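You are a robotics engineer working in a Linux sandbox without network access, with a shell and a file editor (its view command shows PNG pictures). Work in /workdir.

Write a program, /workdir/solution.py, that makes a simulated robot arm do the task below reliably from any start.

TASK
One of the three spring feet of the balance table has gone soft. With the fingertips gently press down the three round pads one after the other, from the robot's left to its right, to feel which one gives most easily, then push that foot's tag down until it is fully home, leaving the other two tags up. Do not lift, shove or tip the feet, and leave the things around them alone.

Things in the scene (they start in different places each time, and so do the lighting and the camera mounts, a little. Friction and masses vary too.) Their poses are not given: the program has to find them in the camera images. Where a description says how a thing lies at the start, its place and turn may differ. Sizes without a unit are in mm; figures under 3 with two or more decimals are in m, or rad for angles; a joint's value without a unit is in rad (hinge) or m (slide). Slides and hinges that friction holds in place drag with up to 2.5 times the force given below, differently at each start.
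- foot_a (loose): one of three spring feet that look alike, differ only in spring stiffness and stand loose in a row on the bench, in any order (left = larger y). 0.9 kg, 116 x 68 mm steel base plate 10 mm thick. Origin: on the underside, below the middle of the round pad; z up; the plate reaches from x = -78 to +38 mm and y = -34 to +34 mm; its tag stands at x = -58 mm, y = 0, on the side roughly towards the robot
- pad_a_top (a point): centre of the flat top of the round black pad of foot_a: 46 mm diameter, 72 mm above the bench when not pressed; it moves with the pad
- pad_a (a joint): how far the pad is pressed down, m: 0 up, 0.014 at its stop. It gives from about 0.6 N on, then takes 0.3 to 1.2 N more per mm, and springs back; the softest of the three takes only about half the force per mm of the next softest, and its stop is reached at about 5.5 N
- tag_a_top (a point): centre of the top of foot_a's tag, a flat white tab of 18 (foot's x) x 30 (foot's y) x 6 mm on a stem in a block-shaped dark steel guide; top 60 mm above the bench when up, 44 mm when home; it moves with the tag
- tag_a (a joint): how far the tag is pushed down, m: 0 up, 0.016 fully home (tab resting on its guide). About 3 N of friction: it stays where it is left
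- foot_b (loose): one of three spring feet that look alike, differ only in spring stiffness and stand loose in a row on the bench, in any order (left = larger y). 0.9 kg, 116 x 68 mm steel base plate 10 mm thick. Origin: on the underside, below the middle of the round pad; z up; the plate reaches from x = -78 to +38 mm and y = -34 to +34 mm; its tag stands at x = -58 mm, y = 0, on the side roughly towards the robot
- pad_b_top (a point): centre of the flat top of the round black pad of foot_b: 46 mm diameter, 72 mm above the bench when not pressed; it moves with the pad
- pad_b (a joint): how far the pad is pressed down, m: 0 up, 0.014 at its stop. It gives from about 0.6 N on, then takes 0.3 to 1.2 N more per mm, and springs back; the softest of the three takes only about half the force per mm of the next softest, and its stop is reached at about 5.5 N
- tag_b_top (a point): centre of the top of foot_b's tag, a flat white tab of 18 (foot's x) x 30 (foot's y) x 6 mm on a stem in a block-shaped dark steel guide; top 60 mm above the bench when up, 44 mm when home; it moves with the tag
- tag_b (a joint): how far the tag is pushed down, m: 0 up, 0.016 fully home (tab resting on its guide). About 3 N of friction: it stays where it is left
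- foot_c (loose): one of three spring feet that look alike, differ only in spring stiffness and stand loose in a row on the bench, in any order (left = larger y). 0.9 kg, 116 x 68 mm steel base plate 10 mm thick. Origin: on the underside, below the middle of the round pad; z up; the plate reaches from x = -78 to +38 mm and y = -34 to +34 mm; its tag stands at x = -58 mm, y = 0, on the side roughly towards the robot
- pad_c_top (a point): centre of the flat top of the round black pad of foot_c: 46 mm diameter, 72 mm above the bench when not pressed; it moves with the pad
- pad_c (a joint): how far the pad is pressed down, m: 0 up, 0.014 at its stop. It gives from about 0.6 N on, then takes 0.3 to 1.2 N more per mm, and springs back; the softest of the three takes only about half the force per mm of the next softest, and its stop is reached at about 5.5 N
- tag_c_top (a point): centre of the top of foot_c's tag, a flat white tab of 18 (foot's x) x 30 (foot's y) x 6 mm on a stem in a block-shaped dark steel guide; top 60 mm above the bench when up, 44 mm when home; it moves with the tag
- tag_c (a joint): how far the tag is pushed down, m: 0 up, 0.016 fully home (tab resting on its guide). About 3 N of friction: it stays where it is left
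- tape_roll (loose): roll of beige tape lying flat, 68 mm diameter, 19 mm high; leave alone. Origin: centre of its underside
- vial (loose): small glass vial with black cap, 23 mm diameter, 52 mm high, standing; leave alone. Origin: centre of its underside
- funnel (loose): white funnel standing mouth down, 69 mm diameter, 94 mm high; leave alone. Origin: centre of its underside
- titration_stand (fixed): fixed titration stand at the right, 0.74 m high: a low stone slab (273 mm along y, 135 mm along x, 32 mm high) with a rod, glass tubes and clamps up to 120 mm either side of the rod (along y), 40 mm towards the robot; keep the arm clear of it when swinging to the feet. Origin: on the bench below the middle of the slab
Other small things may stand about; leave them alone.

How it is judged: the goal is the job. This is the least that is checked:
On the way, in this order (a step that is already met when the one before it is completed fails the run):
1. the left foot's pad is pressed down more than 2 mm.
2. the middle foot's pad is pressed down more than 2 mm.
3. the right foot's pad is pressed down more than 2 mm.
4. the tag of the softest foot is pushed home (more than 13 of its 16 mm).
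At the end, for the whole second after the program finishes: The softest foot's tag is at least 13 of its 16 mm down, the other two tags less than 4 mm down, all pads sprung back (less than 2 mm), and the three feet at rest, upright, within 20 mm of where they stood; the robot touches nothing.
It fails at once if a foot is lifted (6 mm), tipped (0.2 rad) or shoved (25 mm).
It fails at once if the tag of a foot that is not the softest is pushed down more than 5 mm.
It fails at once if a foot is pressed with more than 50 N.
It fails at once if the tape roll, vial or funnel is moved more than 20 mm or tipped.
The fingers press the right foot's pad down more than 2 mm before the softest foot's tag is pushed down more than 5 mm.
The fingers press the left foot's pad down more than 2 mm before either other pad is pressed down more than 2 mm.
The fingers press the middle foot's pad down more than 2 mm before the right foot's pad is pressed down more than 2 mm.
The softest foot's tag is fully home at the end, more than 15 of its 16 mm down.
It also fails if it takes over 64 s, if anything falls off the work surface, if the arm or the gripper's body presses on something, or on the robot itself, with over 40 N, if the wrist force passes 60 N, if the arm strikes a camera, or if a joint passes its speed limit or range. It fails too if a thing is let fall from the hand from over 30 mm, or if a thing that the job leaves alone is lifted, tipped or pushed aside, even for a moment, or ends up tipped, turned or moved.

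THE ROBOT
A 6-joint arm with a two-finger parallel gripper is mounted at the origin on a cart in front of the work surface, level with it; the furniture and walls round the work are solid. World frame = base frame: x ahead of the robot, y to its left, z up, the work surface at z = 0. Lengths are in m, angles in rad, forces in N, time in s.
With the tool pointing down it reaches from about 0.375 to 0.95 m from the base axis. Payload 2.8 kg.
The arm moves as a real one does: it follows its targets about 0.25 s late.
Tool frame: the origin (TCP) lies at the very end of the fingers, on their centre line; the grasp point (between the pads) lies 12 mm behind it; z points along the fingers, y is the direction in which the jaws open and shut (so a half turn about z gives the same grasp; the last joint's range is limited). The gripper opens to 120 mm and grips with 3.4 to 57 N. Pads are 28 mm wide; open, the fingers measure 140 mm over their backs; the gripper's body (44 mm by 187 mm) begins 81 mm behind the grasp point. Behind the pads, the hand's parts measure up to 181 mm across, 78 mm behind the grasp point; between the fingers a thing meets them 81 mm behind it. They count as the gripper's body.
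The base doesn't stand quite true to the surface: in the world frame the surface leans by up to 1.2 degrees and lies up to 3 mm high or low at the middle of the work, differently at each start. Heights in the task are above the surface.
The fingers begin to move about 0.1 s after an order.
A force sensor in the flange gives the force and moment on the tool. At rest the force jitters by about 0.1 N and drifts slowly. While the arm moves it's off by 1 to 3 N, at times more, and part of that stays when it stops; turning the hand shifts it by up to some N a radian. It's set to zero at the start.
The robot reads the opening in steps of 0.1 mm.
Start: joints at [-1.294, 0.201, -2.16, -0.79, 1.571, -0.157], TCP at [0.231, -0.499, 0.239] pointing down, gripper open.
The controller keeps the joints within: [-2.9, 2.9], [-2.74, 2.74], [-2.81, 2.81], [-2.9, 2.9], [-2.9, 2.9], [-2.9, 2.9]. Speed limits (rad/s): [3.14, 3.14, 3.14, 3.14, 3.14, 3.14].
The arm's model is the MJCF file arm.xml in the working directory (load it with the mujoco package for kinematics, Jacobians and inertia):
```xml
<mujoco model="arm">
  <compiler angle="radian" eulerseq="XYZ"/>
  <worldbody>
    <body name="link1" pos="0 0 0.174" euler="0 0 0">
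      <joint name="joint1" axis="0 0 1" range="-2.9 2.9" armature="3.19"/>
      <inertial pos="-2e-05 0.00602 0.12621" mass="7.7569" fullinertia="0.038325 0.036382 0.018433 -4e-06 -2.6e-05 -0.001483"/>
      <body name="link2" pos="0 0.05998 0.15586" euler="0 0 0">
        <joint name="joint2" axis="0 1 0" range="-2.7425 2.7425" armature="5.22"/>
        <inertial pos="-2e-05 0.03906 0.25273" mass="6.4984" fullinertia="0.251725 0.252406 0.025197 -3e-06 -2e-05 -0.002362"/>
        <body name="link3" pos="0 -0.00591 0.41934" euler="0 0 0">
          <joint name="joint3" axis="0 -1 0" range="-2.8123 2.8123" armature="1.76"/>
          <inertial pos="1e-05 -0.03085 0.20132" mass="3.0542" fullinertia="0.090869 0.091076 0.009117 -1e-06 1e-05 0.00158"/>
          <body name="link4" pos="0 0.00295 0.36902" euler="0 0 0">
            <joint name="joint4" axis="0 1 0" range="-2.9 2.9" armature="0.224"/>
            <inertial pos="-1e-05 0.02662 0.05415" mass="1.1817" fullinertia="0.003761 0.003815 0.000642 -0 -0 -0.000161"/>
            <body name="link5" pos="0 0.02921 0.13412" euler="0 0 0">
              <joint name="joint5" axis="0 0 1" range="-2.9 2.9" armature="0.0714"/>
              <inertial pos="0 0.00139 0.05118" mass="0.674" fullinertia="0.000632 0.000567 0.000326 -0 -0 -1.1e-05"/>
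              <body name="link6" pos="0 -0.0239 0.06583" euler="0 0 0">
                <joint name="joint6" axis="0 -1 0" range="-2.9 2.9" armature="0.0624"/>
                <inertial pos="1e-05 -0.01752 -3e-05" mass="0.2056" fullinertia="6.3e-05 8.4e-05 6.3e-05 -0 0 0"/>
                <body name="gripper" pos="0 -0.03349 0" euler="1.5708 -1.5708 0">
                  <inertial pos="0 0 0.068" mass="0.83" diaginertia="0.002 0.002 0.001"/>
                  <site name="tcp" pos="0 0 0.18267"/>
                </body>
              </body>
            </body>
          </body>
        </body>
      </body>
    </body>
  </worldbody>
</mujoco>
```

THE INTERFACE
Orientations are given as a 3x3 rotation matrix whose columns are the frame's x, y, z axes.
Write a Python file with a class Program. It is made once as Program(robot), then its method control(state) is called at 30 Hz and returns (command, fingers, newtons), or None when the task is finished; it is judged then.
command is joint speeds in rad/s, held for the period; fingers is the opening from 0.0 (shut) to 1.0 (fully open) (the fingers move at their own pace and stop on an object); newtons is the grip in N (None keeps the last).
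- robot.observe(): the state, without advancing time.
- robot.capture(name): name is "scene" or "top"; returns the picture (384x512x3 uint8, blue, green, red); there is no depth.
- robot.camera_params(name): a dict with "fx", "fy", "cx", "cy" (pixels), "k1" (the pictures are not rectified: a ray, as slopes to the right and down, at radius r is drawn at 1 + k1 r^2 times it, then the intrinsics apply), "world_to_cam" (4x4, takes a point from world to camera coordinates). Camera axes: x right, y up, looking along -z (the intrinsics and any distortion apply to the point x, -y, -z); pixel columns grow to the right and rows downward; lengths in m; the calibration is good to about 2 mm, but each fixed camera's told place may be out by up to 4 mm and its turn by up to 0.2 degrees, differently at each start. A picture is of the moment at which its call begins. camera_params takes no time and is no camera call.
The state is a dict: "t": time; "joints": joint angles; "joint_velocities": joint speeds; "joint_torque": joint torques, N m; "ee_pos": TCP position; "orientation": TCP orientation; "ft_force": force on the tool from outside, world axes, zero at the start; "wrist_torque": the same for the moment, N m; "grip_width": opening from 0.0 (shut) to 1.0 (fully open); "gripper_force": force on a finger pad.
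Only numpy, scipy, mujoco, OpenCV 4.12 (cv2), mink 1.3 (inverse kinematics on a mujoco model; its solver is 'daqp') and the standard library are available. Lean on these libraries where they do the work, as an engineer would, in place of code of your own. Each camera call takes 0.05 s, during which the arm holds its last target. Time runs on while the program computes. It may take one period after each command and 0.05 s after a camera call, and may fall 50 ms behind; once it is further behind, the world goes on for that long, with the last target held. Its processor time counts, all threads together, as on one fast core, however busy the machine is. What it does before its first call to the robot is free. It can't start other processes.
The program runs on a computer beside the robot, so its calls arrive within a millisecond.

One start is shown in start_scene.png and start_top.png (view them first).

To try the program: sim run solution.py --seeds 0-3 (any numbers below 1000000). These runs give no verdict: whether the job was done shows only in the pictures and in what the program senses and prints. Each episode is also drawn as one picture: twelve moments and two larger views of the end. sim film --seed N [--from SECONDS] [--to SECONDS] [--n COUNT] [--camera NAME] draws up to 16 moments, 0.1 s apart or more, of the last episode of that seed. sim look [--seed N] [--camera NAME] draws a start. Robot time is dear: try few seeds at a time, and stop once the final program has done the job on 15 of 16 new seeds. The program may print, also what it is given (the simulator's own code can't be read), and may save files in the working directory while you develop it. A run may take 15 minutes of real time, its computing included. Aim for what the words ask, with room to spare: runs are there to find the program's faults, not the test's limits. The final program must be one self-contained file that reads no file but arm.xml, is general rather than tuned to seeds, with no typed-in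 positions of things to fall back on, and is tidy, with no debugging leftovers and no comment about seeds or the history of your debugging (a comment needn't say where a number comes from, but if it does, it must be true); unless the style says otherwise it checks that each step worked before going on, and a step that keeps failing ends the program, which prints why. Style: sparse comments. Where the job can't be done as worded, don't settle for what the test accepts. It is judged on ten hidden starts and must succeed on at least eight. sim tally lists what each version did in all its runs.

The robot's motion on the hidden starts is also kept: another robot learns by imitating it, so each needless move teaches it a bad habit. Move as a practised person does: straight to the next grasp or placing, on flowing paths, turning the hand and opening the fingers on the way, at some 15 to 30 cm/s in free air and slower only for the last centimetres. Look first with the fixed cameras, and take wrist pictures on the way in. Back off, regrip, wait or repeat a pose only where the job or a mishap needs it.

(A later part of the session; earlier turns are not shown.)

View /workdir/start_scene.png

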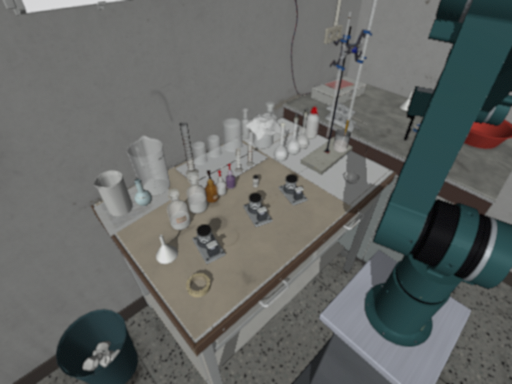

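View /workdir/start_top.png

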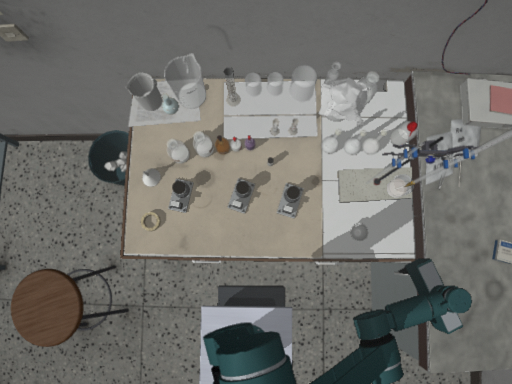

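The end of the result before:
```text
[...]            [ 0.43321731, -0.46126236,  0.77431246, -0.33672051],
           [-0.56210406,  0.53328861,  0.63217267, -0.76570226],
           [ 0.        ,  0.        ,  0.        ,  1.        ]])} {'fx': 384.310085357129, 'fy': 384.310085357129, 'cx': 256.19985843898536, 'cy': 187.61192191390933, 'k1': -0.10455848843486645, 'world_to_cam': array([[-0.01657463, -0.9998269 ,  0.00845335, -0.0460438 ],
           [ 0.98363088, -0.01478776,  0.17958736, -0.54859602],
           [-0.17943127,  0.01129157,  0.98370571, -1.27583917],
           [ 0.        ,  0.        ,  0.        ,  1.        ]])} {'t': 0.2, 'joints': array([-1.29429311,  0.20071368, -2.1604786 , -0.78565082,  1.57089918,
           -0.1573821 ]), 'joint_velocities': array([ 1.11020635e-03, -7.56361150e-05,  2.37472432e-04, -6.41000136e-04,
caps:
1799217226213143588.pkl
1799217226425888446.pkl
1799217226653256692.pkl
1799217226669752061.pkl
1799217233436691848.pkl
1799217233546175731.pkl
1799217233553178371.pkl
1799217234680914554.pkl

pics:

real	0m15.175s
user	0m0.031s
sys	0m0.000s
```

```bash
cd /workdir; python -c "
import cv2,pickle,glob,numpy as np
T=[];S=[]
for f in sorted(glob.glob('caps/*')):
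    d=pickle.load(open(f,'rb'))
    T.append(cv2.resize(d['top'][0][110:270,110:430],None,fx=2.5,fy=2.5,interpolation=cv2.INTER_CUBIC))
    S.append(cv2.resize(d['scene'][0][140:320,120:380],None,fx=2.5,fy=2.5,interpolation=cv2.INTER_CUBIC))
    print(np.std(d['top'][0].astype(float)-d['again']['top']), np.linalg.inv(d['top'][1]['world_to_cam'])[:3,3],np.linalg.inv(d['scene'][1]['world_to_cam'])[:3,3])
for n,L in (('T',T),('S',S)): cv2.imwrite(f'z_{n}.png',np.vstack([np.hstack(L[i:i+2]) for i in range(0,8,2)]))
"
```

View /workdir/z_T.png

View /workdir/z_S.png

```text
1.287847200505881 [ 0.29346363 -0.04277474  1.37314001] [-0.01799942  0.52314316  0.75621358]
1.2959948588665704 [ 0.34332573 -0.02623813  1.36209287] [0.02013258 0.53684526 0.76473974]
1.2657441413063126 [ 0.3190206  -0.03146843  1.36428507] [-0.0075079   0.5097769   0.76090592]
1.2748226440619197 [ 0.30044486 -0.05350581  1.38353151] [-0.01448741  0.50568725  0.76747125]
1.3753332024233733 [ 0.32481964 -0.05273455  1.39067592] [0.02066973 0.54167292 0.78968144]
1.4325800167934397 [ 0.29688651 -0.05248553  1.38453754] [-0.00154282  0.53157362  0.7632046 ]
1.2906207627550523 [ 0.33853857 -0.02443767  1.36159462] [0.01299002 0.54169558 0.78376518]
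1.4027801133556022 [ 0.30992738 -0.03974211  1.35396041] [-0.02822108  0.51100117  0.75505949]
```

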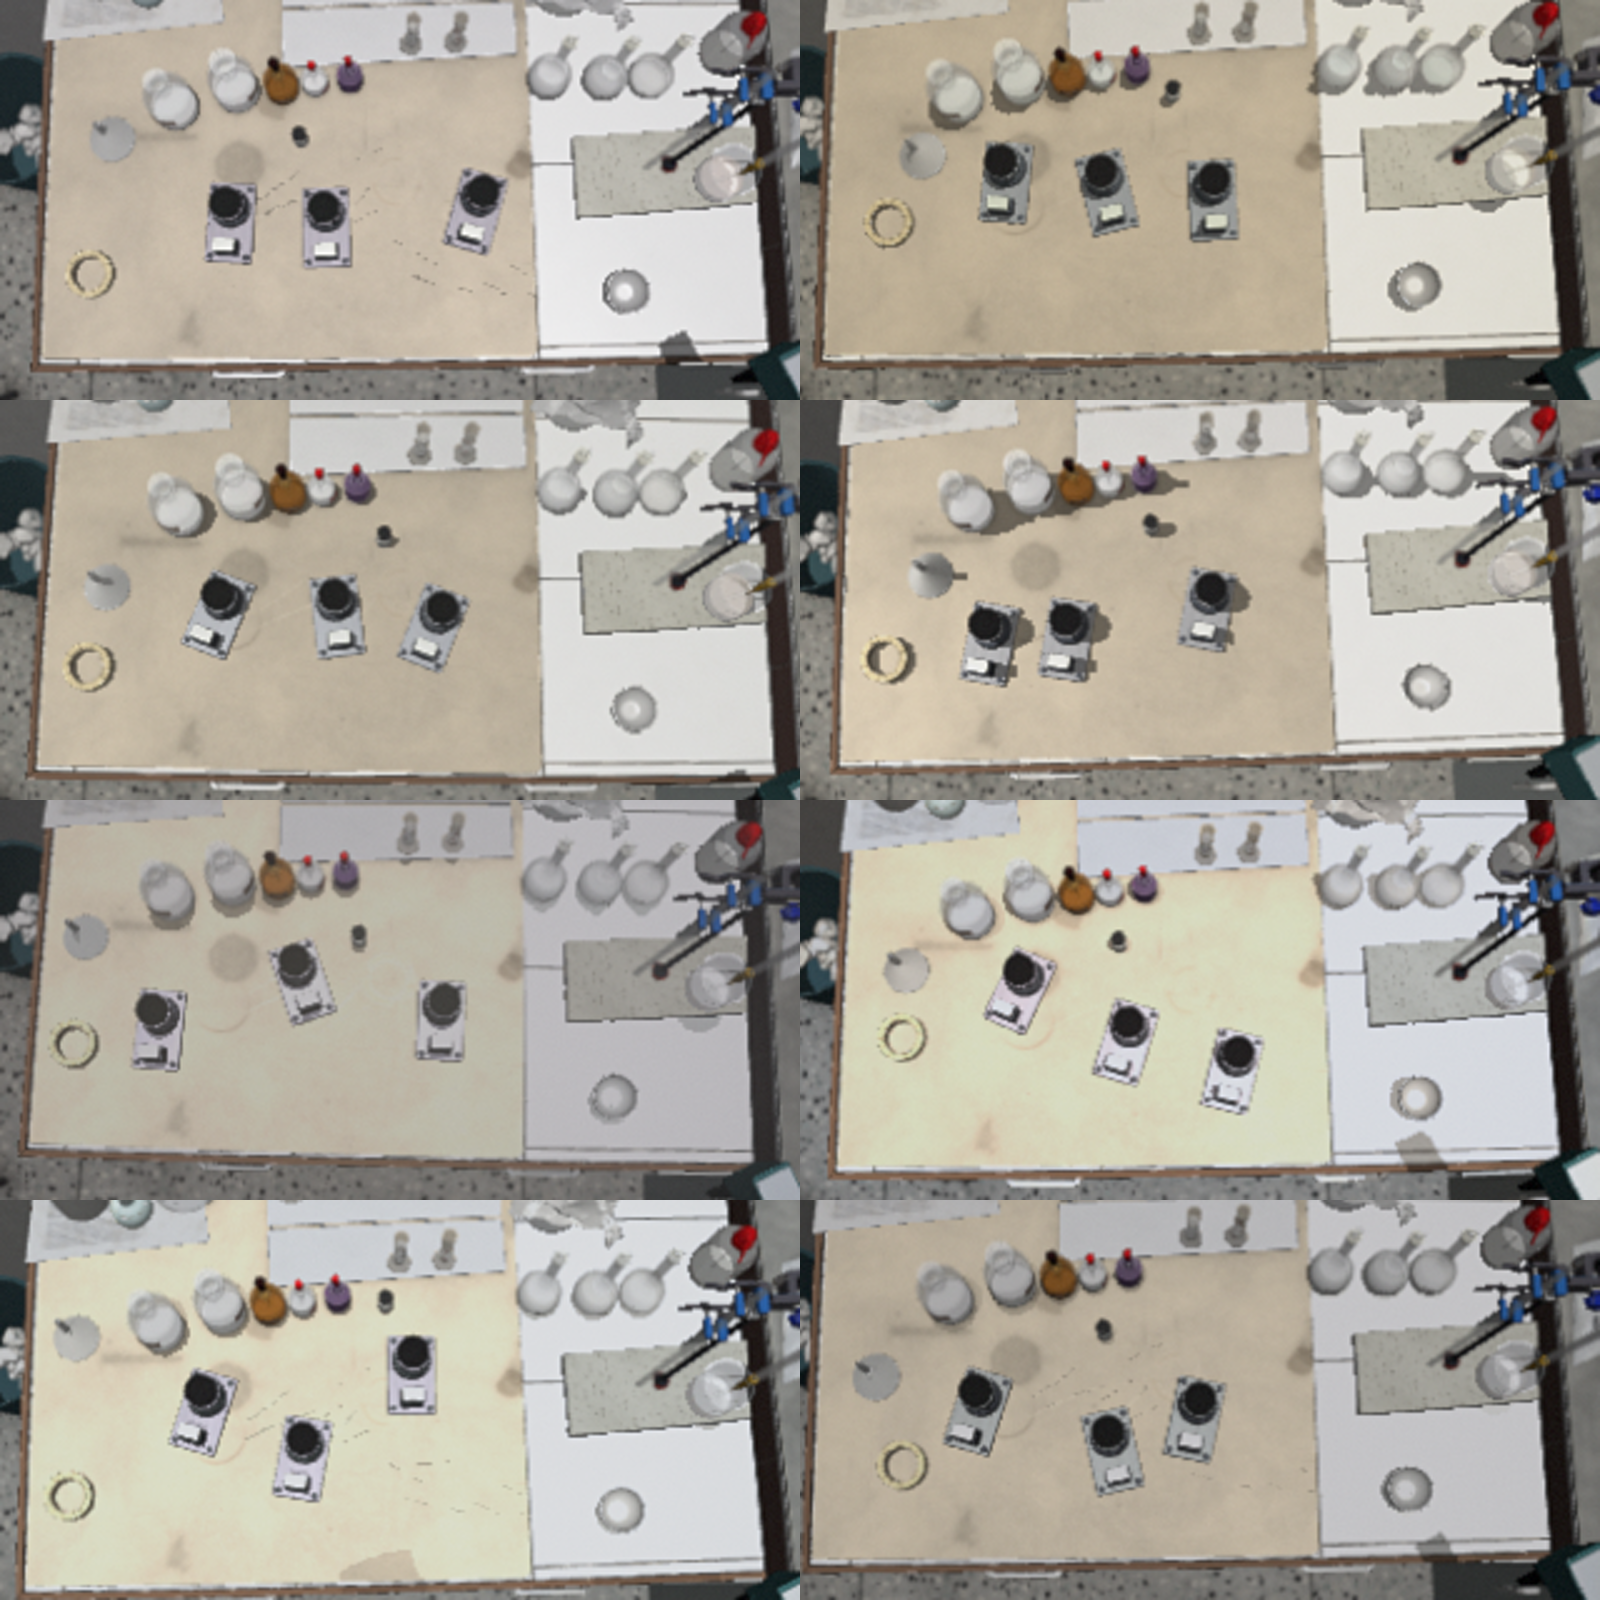

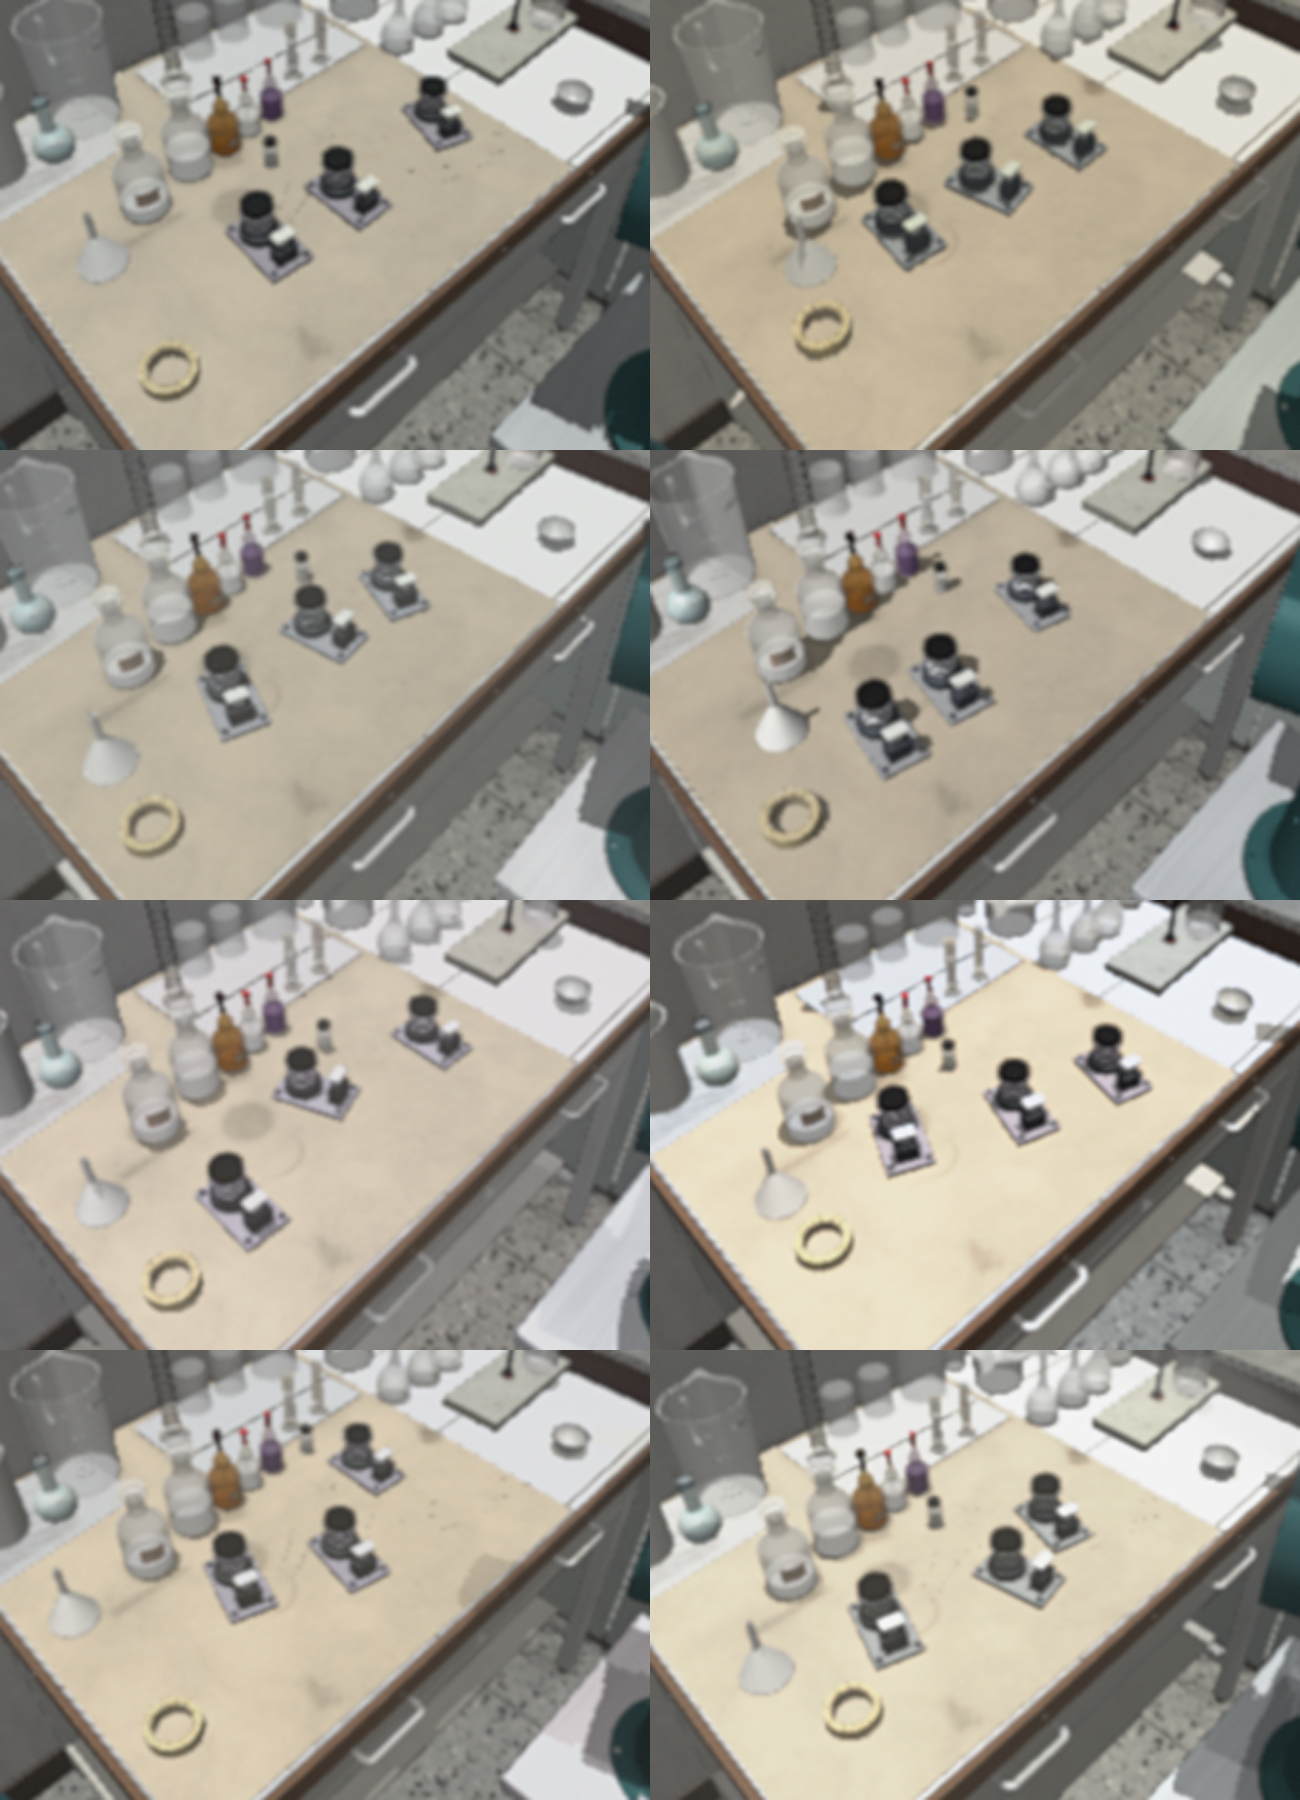

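```bash
cd /workdir; sim look --seed 0 --camera x; sim look --seed 0; ls pics; python -c "
import cv2,pickle,glob,numpy as np
F=sorted(glob.glob('caps/*'))
R=[]
for k,(t,s) in {0:((202,197),(227,233)),3:((186,205),(213,247)),4:((173,200),(215,257))}.items():
    d=pickle.load(open(F[k],'rb'))
    R.append(np.vstack([cv2.resize(d[n][0][c[1]-25:c[1]+25,c[0]-25:c[0]+25],None,fx=11,fy=11,interpolation=cv2.INTER_CUBIC) for n,c in (('top',t),('scene',s))]))
cv2.imwrite('z.png',(255*(np.hstack(R)/255.)**.7).astype('uint8'))
"
```

View /workdir/z.png

```text
picture: /workdir/pics/look_2.png
look_2.png
refused: cameras: scene, top
```

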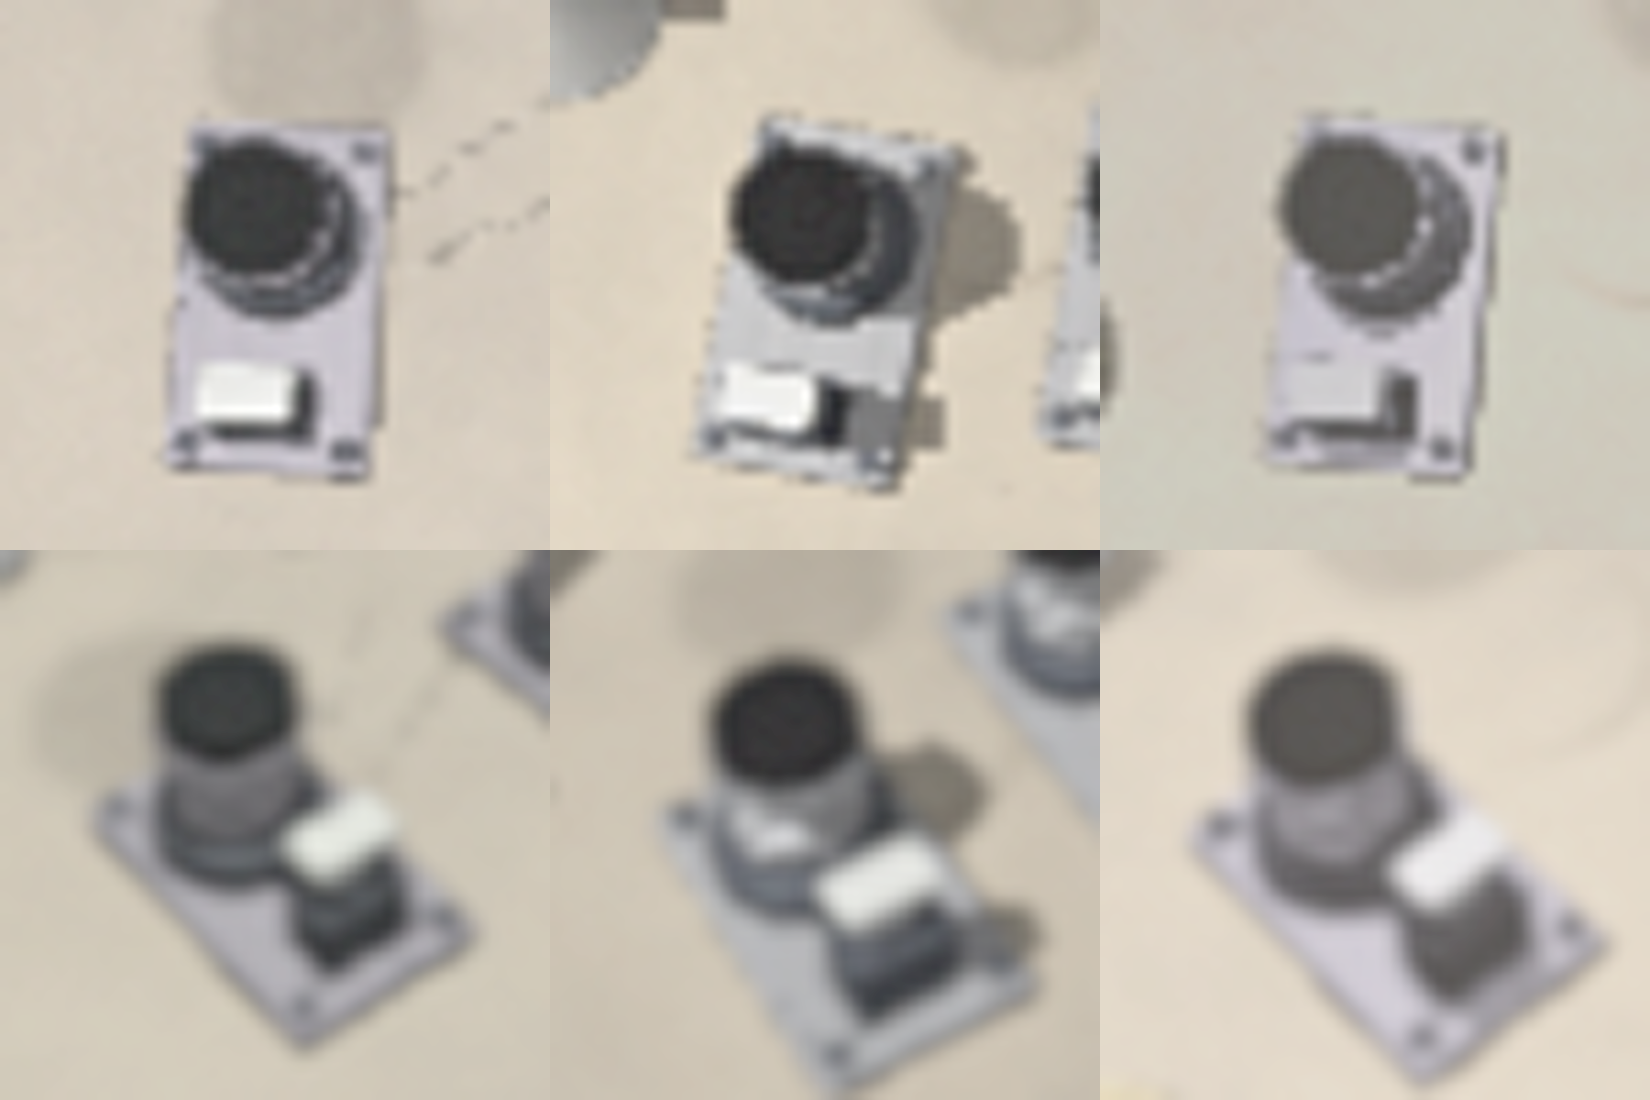

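```bash
cd /workdir; cat > vision.py <<'E'
import cv2
import mujoco
import numpy as np
from scipy.ndimage import maximum_filter
from scipy.optimize import least_squares

cv2.setNumThreads(1)

PAD_TOP, PAD_RADIUS = 0.072, 0.023
TAG_X, TAG_TOP, TAG_TRAVEL = -0.058, 0.060, 0.016


class Failure(Exception):
    pass


def turn(yaw):
    c, s = np.cos(yaw), np.sin(yaw)
    return np.array([[c, -s, 0], [s, c, 0], [0, 0, 1]])


def box(x0, x1, half_y, z0, z1):
    return np.array([[x, y, z] for x in (x0, x1) for y in (-half_y, half_y) for z in (z0, z1)])


def cylinder(radius, z0, z1):
    angles = np.linspace(0, 2 * np.pi, 14, endpoint=False)
    return np.array([[radius * np.cos(a), radius * np.sin(a), z] for a in angles for z in (z0, z1)])


# A foot's convex parts, in the order in which they cover one another in both cameras.
PARTS = {
    "plate": box(-0.078, 0.038, 0.034, 0, 0.010),
    "plate_top": box(-0.078, 0.038, 0.034, 0.010, 0.010),
    "collar": cylinder(0.028, 0.010, 0.020),
    "spring": cylinder(0.022, 0.020, 0.064),
    "pad": cylinder(PAD_RADIUS, 0.064, PAD_TOP),
    "guide": box(TAG_X - 0.010, TAG_X + 0.010, 0.016, 0.010, 0.038),
    "tab": box(TAG_X - 0.009, TAG_X + 0.009, 0.015, TAG_TOP - 0.006, TAG_TOP),
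}


class View:
    def __init__(self, picture, params):
        self.picture = picture.astype(np.float32)
        self.grey = self.picture.mean(axis=2)
        self.params = params

    def project(self, points):
        p = self.params
        cam = points @ p["world_to_cam"][:3, :3].T + p["world_to_cam"][:3, 3]
        slope = cam[..., :2] * [1, -1] / -cam[..., 2:]
        slope *= 1 + p["k1"] * (slope**2).sum(-1, keepdims=True)
        return slope * [p["fx"], p["fy"]] + [p["cx"], p["cy"]]

    def sample(self, grid):
        return cv2.remap(self.grey, self.project(grid).astype(np.float32), None, cv2.INTER_LINEAR,
                         borderMode=cv2.BORDER_REPLICATE)

    def outline(self, part, pose):
        return self.project(part @ turn(pose[3]).T + pose[:3]).astype(np.float32)

    def patch(self, pose):
        """Pixels on and just round a foot, and their colours."""
        mask = np.zeros(self.grey.shape, np.uint8)
        hull = cv2.convexHull(self.outline(np.vstack(list(PARTS.values())), pose))
        cv2.fillConvexPoly(mask, hull.round().astype(np.int32), 1)
        rows, cols = np.nonzero(cv2.dilate(mask, np.ones((7, 7), np.uint8)))
        return np.array([cols, rows], np.float32), self.picture[rows, cols]

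    def shares(self, pose, pixels):
        """How much of each pixel the bench (row 0) and each part take up."""
        shares = np.ones((len(PARTS) + 1, pixels.shape[1]))
        for i, part in enumerate(PARTS.values(), 1):
            hull = cv2.convexHull(self.outline(part, pose))[:, 0]
            edges = np.roll(hull, -1, axis=0) - hull
            normals = edges[:, ::-1] * np.float32([1, -1]) / np.hypot(*edges.T)[:, None]
            outside = (normals @ pixels - (normals * hull).sum(1)[:, None]).max(0)
            shares[i] = 0.5 - 0.5 * np.tanh(outside)
            shares[:i] *= 1 - shares[i]
        return shares

    def match(self, pose, patch):
        """Best colour for each part at this pose, and what that leaves unexplained."""
        pixels, seen = patch
        shares = self.shares(pose, pixels)
        colours = np.linalg.solve(shares @ shares.T + 1e-3 * np.eye(len(shares)), shares @ seen)
        return colours, (shares.T @ colours - seen) / (seen.std() + 1)


def pad_candidates(views, count=8, step=0.003):
    """Places in reach where both cameras see a dark disc at pad height, best first."""
    x, y = np.meshgrid(np.arange(0.33, 0.95, step), np.arange(-0.6, 0.6, step), indexing="ij")
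    grid = np.dstack([x, y, np.full_like(x, PAD_TOP)])
    r = np.hypot(*np.mgrid[-16:17, -16:17]) * step
    disc, ring = np.float32(r < 0.018), np.float32((r > 0.032) & (r < 0.048))
    scores = []
    for view in views:
        flat = view.sample(grid)
        inside, around = (cv2.filter2D(flat, -1, k / k.sum()) for k in (disc, ring))
        scores.append(np.clip((around - inside) / (around + 30), 0, None))
    score = scores[0] * scores[1]
    peaks = np.argwhere((score == maximum_filter(score, 25)) & (score > 0.02))
    peaks = sorted(peaks, key=lambda p: -score[tuple(p)])[:count]
    return [grid[i, j, :2] for i, j in peaks]


def fit_foot(views, xy):
    """Fits (x, y, z, yaw) of a foot to both pictures; None if it isn't one."""
    yaws = np.arange(-1.3, 1.3, 0.05)
    tags = np.array([[*xy, 0] + turn(a) @ [TAG_X, 0, 0] for a in yaws])[None]
    tab_over_guide = sum(v.sample(tags + [0, 0, TAG_TOP]) - v.sample(tags + [0, 0, 0.015]) for v in views)
    pose = np.array([*xy, 0, yaws[tab_over_guide.argmax()]])
    ...
E
python - <<'E'
import re
s=open('/workdir/vision.py').read()
s=s[:s.index('def fit_foot')]+'''def fit_foot(views, xy):
    """Fits (x, y, z, yaw) of a foot to both pictures; None if it isn't one."""
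    top, scene = views
    yaws = np.arange(-1.2, 1.21, 0.15)
    patches = [v.patch(np.array([*xy, 0, 0])) for v in views]
    costs = [sum((v.match(np.array([*xy, 0, a]), p)[1] ** 2).sum() for v, p in zip(views, patches)) for a in yaws]
    start = np.array([*xy, 0, yaws[np.argmin(costs)]])
    patches = [v.patch(start) for v in views]

    # The scene camera gets a sideways shift of its own, as the two calibrations disagree a little.
    right = scene.params["world_to_cam"][0, :3]
    unit = np.array([0.01, 0.01, 0.01, 0.2])

    def matches(d):
        pose = start + d[:4] * unit
        return top.match(pose, patches[0]), scene.match(pose + np.r_[right * d[4] * 0.01, 0], patches[1])

    def residuals(d):
        return np.concatenate([rest.ravel() for _, rest in matches(d - 10)])

    fit = least_squares(residuals, np.full(5, 10.0), diff_step=1e-3, ftol=2e-3, max_nfev=8, method="lm" if 0 else "trf")
    d = fit.x - 10
    m = matches(d)
    info=[((rest**2).mean(), col.mean(1)) for col, rest in m]
    return start + d[:4] * unit, d, info, fit.nfev
'''
open('/workdir/vision.py','w').write(s)
E
cat > tv.py <<'E'
import os; os.environ['OPENBLAS_NUM_THREADS']='1'
from vision import *
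import glob,pickle,time
np.set_printoptions(precision=3,suppress=True,linewidth=200)
rows=[]
for f in sorted(glob.glob('caps/*')):
    d=pickle.load(open(f,'rb')); views=[View(*d[n]) for n in ('top','scene')]
    t=time.process_time(); C=pad_candidates(views); print(f,time.process_time()-t)
    row=[]
    for k,c in enumerate(C[:5]):
        t=time.process_time(); p,dd,info,n=fit_foot(views,c)
        print('  ',c,p,dd,n,'%.2fs'%(time.process_time()-t),[(round(a,2),b.round().astype(int).tolist()) for a,b in info])
        if k<3:
          for v in views:
            c0=v.project(p[:3]+[-.02,0,.03]).round().astype(int)-22
            im=cv2.resize(v.picture[c0[1]:c0[1]+44,c0[0]:c0[0]+44].astype('uint8'),None,fx=5,fy=5,interpolation=cv2.INTER_CUBIC)
            for nm in ('plate','pad','guide','tab'):
                h=cv2.convexHull(v.outline(PARTS[nm],p)); cv2.polylines(im,[((h-c0+.5)*5-.5).round().astype(np.int32)],True,(0,0,255),1)
            row.append(im)
    rows.append(np.hstack(row))
cv2.imwrite('z.png',np.vstack(rows))
E
python tv.py | sed 's/np.float64//g'
```

View /workdir/z.png

```text
caps/1799217226213143588.pkl 0.023007480999999996
   [ 0.546 -0.183] [ 0.553 -0.193 -0.005 -0.284] [ 0.677 -0.98  -0.541  0.078 -0.373] 7 0.05s [((0.07), [189, 116, 173, 52, 85, 38, 31, 241]), ((0.1), [186, 102, 150, 61, 71, 49, 47, 190])]
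   [0.528 0.033] [ 0.533  0.03  -0.004  0.025] [ 0.479 -0.315 -0.408  0.126 -0.362] 5 0.04s [((0.09), [187, 100, 181, 52, 111, 38, 26, 248]), ((0.04), [176, 105, 150, 56, 73, 44, 46, 200])]
   [0.537 0.171] [ 0.542  0.167 -0.003 -0.058] [ 0.461 -0.41  -0.335 -0.288 -0.398] 5 0.04s [((0.08), [187, 77, 179, 43, 90, 37, 13, 243]), ((0.04), [175, 112, 149, 51, 73, 42, 47, 202])]
   [ 0.636 -0.516] [ 0.632 -0.514  0.017 -0.938] [-0.379  0.188  1.685 -0.191 -0.372] 8 0.05s [((0.51), [179, 181, 185, 163, 120, 104, 55, 121]), ((0.49), [157, 200, 181, 245, 155, 13, 106, 158])]
   [0.72  0.096] [ 0.721  0.096 -0.003  0.804] [ 0.05  -0.02  -0.254  0.269 -0.123] 3 0.03s [((0.37), [177, 134, 154, 82, 75, 80, 194, 177]), ((0.46), [160, 140, 152, 77, 68, 101, 133, 116])]
caps/1799217226425888446.pkl 0.022980000999999972
   [ 0.555 -0.099] [ 0.557 -0.102  0.001  0.051] [ 0.243 -0.293  0.119 -0.493 -0.155] 5 0.04s [((0.09), [173, 115, 139, 27, 96, 32, -34, 218]), ((0.05), [176, 117, 136, 50, 82, 42, 46, 176])]
   [0.57  0.054] [0.571 0.052 0.002 0.248] [ 0.104 -0.188  0.199 -0.261 -0.105] 5 0.04s [((0.08), [172, 126, 142, 29, 108, 32, -16, 213]), ((0.05), [176, 114, 138, 48, 83, 42, 46, 179])]
   [0.585 0.189] [ 0.588  0.189  0.002 -0.094] [ 0.321 -0.013  0.223  0.278 -0.055] 6 0.04s [((0.1), [166, 113, 140, 43, 93, 31, 1, 201]), ((0.08), [174, 124, 135, 43, 83, 41, 44, 179])]
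   [ 0.636 -0.507] [ 0.63  -0.505  0.019 -0.935] [-0.636  0.213  1.875 -0.175 -0.436] 8 0.05s [((0.52), [178, 177, 185, 166, 123, 100, 54, 118]), ((0.49), [163, 200, 185, 249, 148, 20, 107, 158])]
   [0.708 0.105] [ 0.72   0.105 -0.017 -0.733] [ 1.228 -0.022 -1.718  0.086  0.45 ] 8 0.05s [((0.32), [162, 188, 138, 42, 76, 74, 181, 138]), ((0.49), [161, 38, 140, 125, 70, 85, 124, 70])]
caps/1799217226653256692.pkl 0.02054223200000005
   [0.564 0.183] [ 0.569  0.186 -0.001 -0.382] [ 0.537  0.296 -0.094  0.341  0.619] 5 0.04s [((0.11), [177, 68, 177, 20, 95, 35, -6, 239]), ((0.05), [179, 131, 160, 68, 102, 65, 70, 206])]
   [0.561 0.024] [ 0.569  0.025 -0.004  0.132] [ 0.77   0.071 -0.354 -0.092  0.61 ] 6 0.04s [((0.1), [176, 101, 172, 30, 119, 36, 1, 234]), ((0.06), [175, 131, 162, 74, 103, 68, 70, 202])]
   [ 0.543 -0.12 ] [ 0.551 -0.124 -0.005 -0.385] [ 0.826 -0.369 -0.495 -0.426  0.609] 6 0.04s [((0.08), [174, 115, 167, 41, 121, 35, 22, 230]), ((0.04), [178, 122, 165, 76, 107, 70, 75, 201])]
   [0.708 0.099] [ 0.727  0.098 -0.012 -1.17 ] [ 1.871 -0.091 -1.223  0.15   0.754] 8 0.05s [((0.22), [171, 219, 142, 51, 76, 77, 99, 199]), ((0.33), [169, 170, 159, 82, 86, 105, 138, 169])]
   [ 0.633 -0.51 ] [ 0.633 -0.515  0.011 -0.966] [ 0.032 -0.473  1.099 -0.328  0.503] 8 0.05s [((0.49), [181, 175, 182, 162, 130, 109, 59, 119]), ((0.52), [170, 197, 184, 253, 136, 43, 116, 172])]
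caps/1799217226669752061.pkl 0.020842261999999945
   [0.513 0.225] [ 0.519  0.223 -0.008 -0.216] [ 0.565 -0.162 -0.847 -0.328  0.209] 5 0.04s [((0.2), [188, 18, 166, 29, 75, 30, -11, 245]), ((0.19), [164, 126, 136, 56, 108, 36, 51, 205])]
   [0.513 0.114] [ 0.522  0.109 -0.012 -0.188] [ 0.883 -0.476 -1.158 -0.191  0.145] 5 0.04s [((0.19), [184, 42, 155, 31, 89, 30, -7, 241]), ((0.15), [167, 126, 144, 56, 111, 36, 51, 200])]
   [ 0.549 -0.087] [ 0.56  -0.097 -0.015 -0.224] [ 1.092 -1.031 -1.466 -0.371  0.075] 7 0.05s [((0.16), [175, 90, 146, 46, 102, 30, 27, 232]), ((0.09), [171, 124, 151, 57, 114, 39, 53, 200])]
   [0.693 0.117] [ 0.711  0.109 -0.009  0.151] [ 1.784 -0.767 -0.887  0.003  0.171] 8 0.05s [((0.34), [167, 122, 162, 97, 65, 74, 183, 179]), ((0.22), [164, 155, 161, 57, 69, 89, 174, 107])]
   [0.867 0.363] [0.874 0.36  0.005 0.04 ] [ 0.667 -0.252  0.518  0.202 -1.369] 8 0.05s [((0.43), [163, 203, 178, 185, 166, 62, 198, 202]), ((0.24), [174, 178, 175, 95, 93, 91, 180, 106])]
caps/1799217233436691848.pkl 0.020370812000000127
   [0.519 0.261] [ 0.518  0.259  0.006 -0.054] [-0.111 -0.166  0.593 -0.27  -0.385] 5 0.04s [((0.11), [183, 84, 179, 44, 107, 59, 16, 194]), ((0.05), [204, 130, 178, 64, 107, 63, 61, 212])]
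   [0.594 0.063] [0.593 0.062 0.004 0.365] [-0.123 -0.071  0.379  0.323 -0.331] 5 0.04s [((0.09), [181, 100, 178, 45, 111, 62, 22, 194]), ((0.08), [192, 132, 176, 65, 111, 66, 62, 207])]
   [ 0.54  -0.147] [ 0.541 -0.149  0.005 -0.04 ] [ 0.066 -0.203  0.468 -0.202 -0.327] 5 0.04s [((0.1), [183, 97, 180, 49, 112, 64, 9, 200]), ((0.05), [193, 127, 177, 64, 114, 69, 67, 207])]
   [0.594 0.477] [0.594 0.489 0.    0.913] [0.039 1.169 0.041 0.814 0.455] 8 0.05s [((0.43), [142, 169, 113, 44, 59, 35, 147, 72]), ((0.54), [163, 120, 129, 89, 98, 93, 201, 207])]
   [ 0.648 -0.519] [ 0.642 -0.51   0.02  -0.859] [-0.634  0.898  1.957  0.204 -0.125] 8 0.05s [((0.54), [152, 160, 156, 146, 106, 93, 66, 115]), ((0.5), [166, 210, 191, 247, 175, 39, 122, 150])]
caps/1799217233546175731.pkl 0.02163295200000004
   [ 0.474 -0.126] [ 0.476 -0.132  0.001 -0.262] [ 0.238 -0.592  0.14   0.188 -0.451] 7 0.05s [((0.1), [210, 99, 212, 26, 168, 35, -6, 231]), ((0.07), [220, 123, 188, 51, 87, 53, 51, 217])]
   [0.519 0.024] [ 0.521  0.019  0.003 -0.298] [ 0.224 -0.463  0.304  0.011 -0.475] 6 0.05s [((0.08), [209, 95, 213, 42, 158, 34, 22, 228]), ((0.07), [220, 128, 188, 51, 85, 52, 49, 229])]
   [0.597 0.174] [ 0.599  0.172  0.005 -0.432] [ 0.213 -0.243  0.549  0.088 -0.49 ] 6 0.05s [((0.07), [207, 80, 208, 46, 105, 36, 21, 226]), ((0.07), [219, 131, 189, 37, 89, 50, 44, 236])]
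   [ 0.636 -0.507] [ 0.633 -0.507  0.014 -0.902] [-0.347  0.036  1.393 -0.009 -0.425] 8 0.05s [((0.53), [177, 177, 183, 164, 118, 98, 46, 117]), ((0.48), [172, 236, 209, 271, 169, 4, 126, 174])]
   [0.588 0.483] [ 0.591  0.494 -0.001  1.058] [ 0.288  1.104 -0.091  0.79   0.808] 8 0.06s [((0.41), [155, 217, 129, 43, 59, 27, 176, 46]), ((0.55), [157, 107, 131, 70, 83, 79, 223, 229])]
caps/1799217233553178371.pkl 0.021983930999999846
   [0.516 0.048] [ 0.516  0.048  0.006 -0.177] [-0.045 -0.046  0.637 -0.137 -0.328] 5 0.04s [((0.08), [212, 106, 203, 46, 135, 36, -17, 234]), ((0.04), [197, 131, 167, 74, 97, 68, 67, 206])]
   [ 0.633 -0.105] [ 0.632 -0.107  0.006 -0.019] [-0.147 -0.237  0.575 -0.096 -0.429] 6 0.05s [((0.07), [213, 107, 198, 41, 124, 38, 12, 232]), ((0.04), [199, 122, 171, 77, 95, 69, 70, 199])]
   [0.585 0.189] [ 0.586  0.185  0.004 -0.319] [ 0.113 -0.372  0.416 -0.097 -0.298] 5 0.04s [((0.07), [209, 81, 201, 33, 103, 36, -10, 231]), ((0.06), [197, 131, 168, 71, 95, 67, 65, 209])]
   [0.591 0.48 ] [ 0.594  0.492 -0.002  0.998] [ 0.341  1.183 -0.237  0.489  0.56 ] 8 0.06s [((0.43), [164, 206, 130, 48, 62, 26, 175, 69]), ((0.52), [160, 100, 125, 80, 91, 87, 198, 204])]
   [ 0.639 -0.522] [ 0.627 -0.509  0.028 -0.94 ] [-1.193  1.322  2.758 -0.198 -0.594] 8 0.05s [((0.6), [171, 192, 184, 171, 120, 101, 59, 122]), ((0.47), [166, 202, 187, 245, 156, 34, 118, 156])]
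caps/1799217234680914554.pkl 0.020604701999999975
   [0.489 0.03 ] [ 0.496  0.026 -0.005  0.214] [ 0.728 -0.374 -0.492 -0.432  0.259] 5 0.04s [((0.06), [173, 88, 162, 42, 112, 26, 6, 209]), ((0.08), [205, 126, 180, 77, 85, 67, 62, 234])]
   [0.552 0.204] [ 0.556  0.207  0.    -0.311] [ 0.361  0.308  0.013 -0.055  0.28 ] 5 0.04s [((0.08), [174, 77, 157, 40, 66, 28, -2, 207]), ((0.05), [212, 134, 180, 69, 84, 67, 62, 239])]
   [ 0.531 -0.096] [ 0.541 -0.099 -0.006 -0.215] [ 0.97  -0.319 -0.64   0.423  0.336] 7 0.05s [((0.06), [174, 78, 160, 28, 95, 27, 3, 209]), ((0.05), [213, 124, 177, 70, 86, 72, 65, 229])]
   [0.711 0.099] [ 0.727  0.099 -0.011 -1.263] [ 1.579 -0.036 -1.051 -0.315  0.453] 8 0.05s [((0.23), [161, 186, 138, 52, 70, 68, 89, 169]), ((0.31), [190, 193, 173, 87, 84, 115, 149, 187])]
   [ 0.33 -0.6 ] [ 0.33  -0.583  0.021  0.931] [-0.049  1.737  2.077 -0.593  1.473] 8 0.05s [((0.72), [109, 110, 90, 118, 132, 21, 168, 176]), ((0.73), [105, 61, 71, 82, 64, 52, 50, 34])]
```

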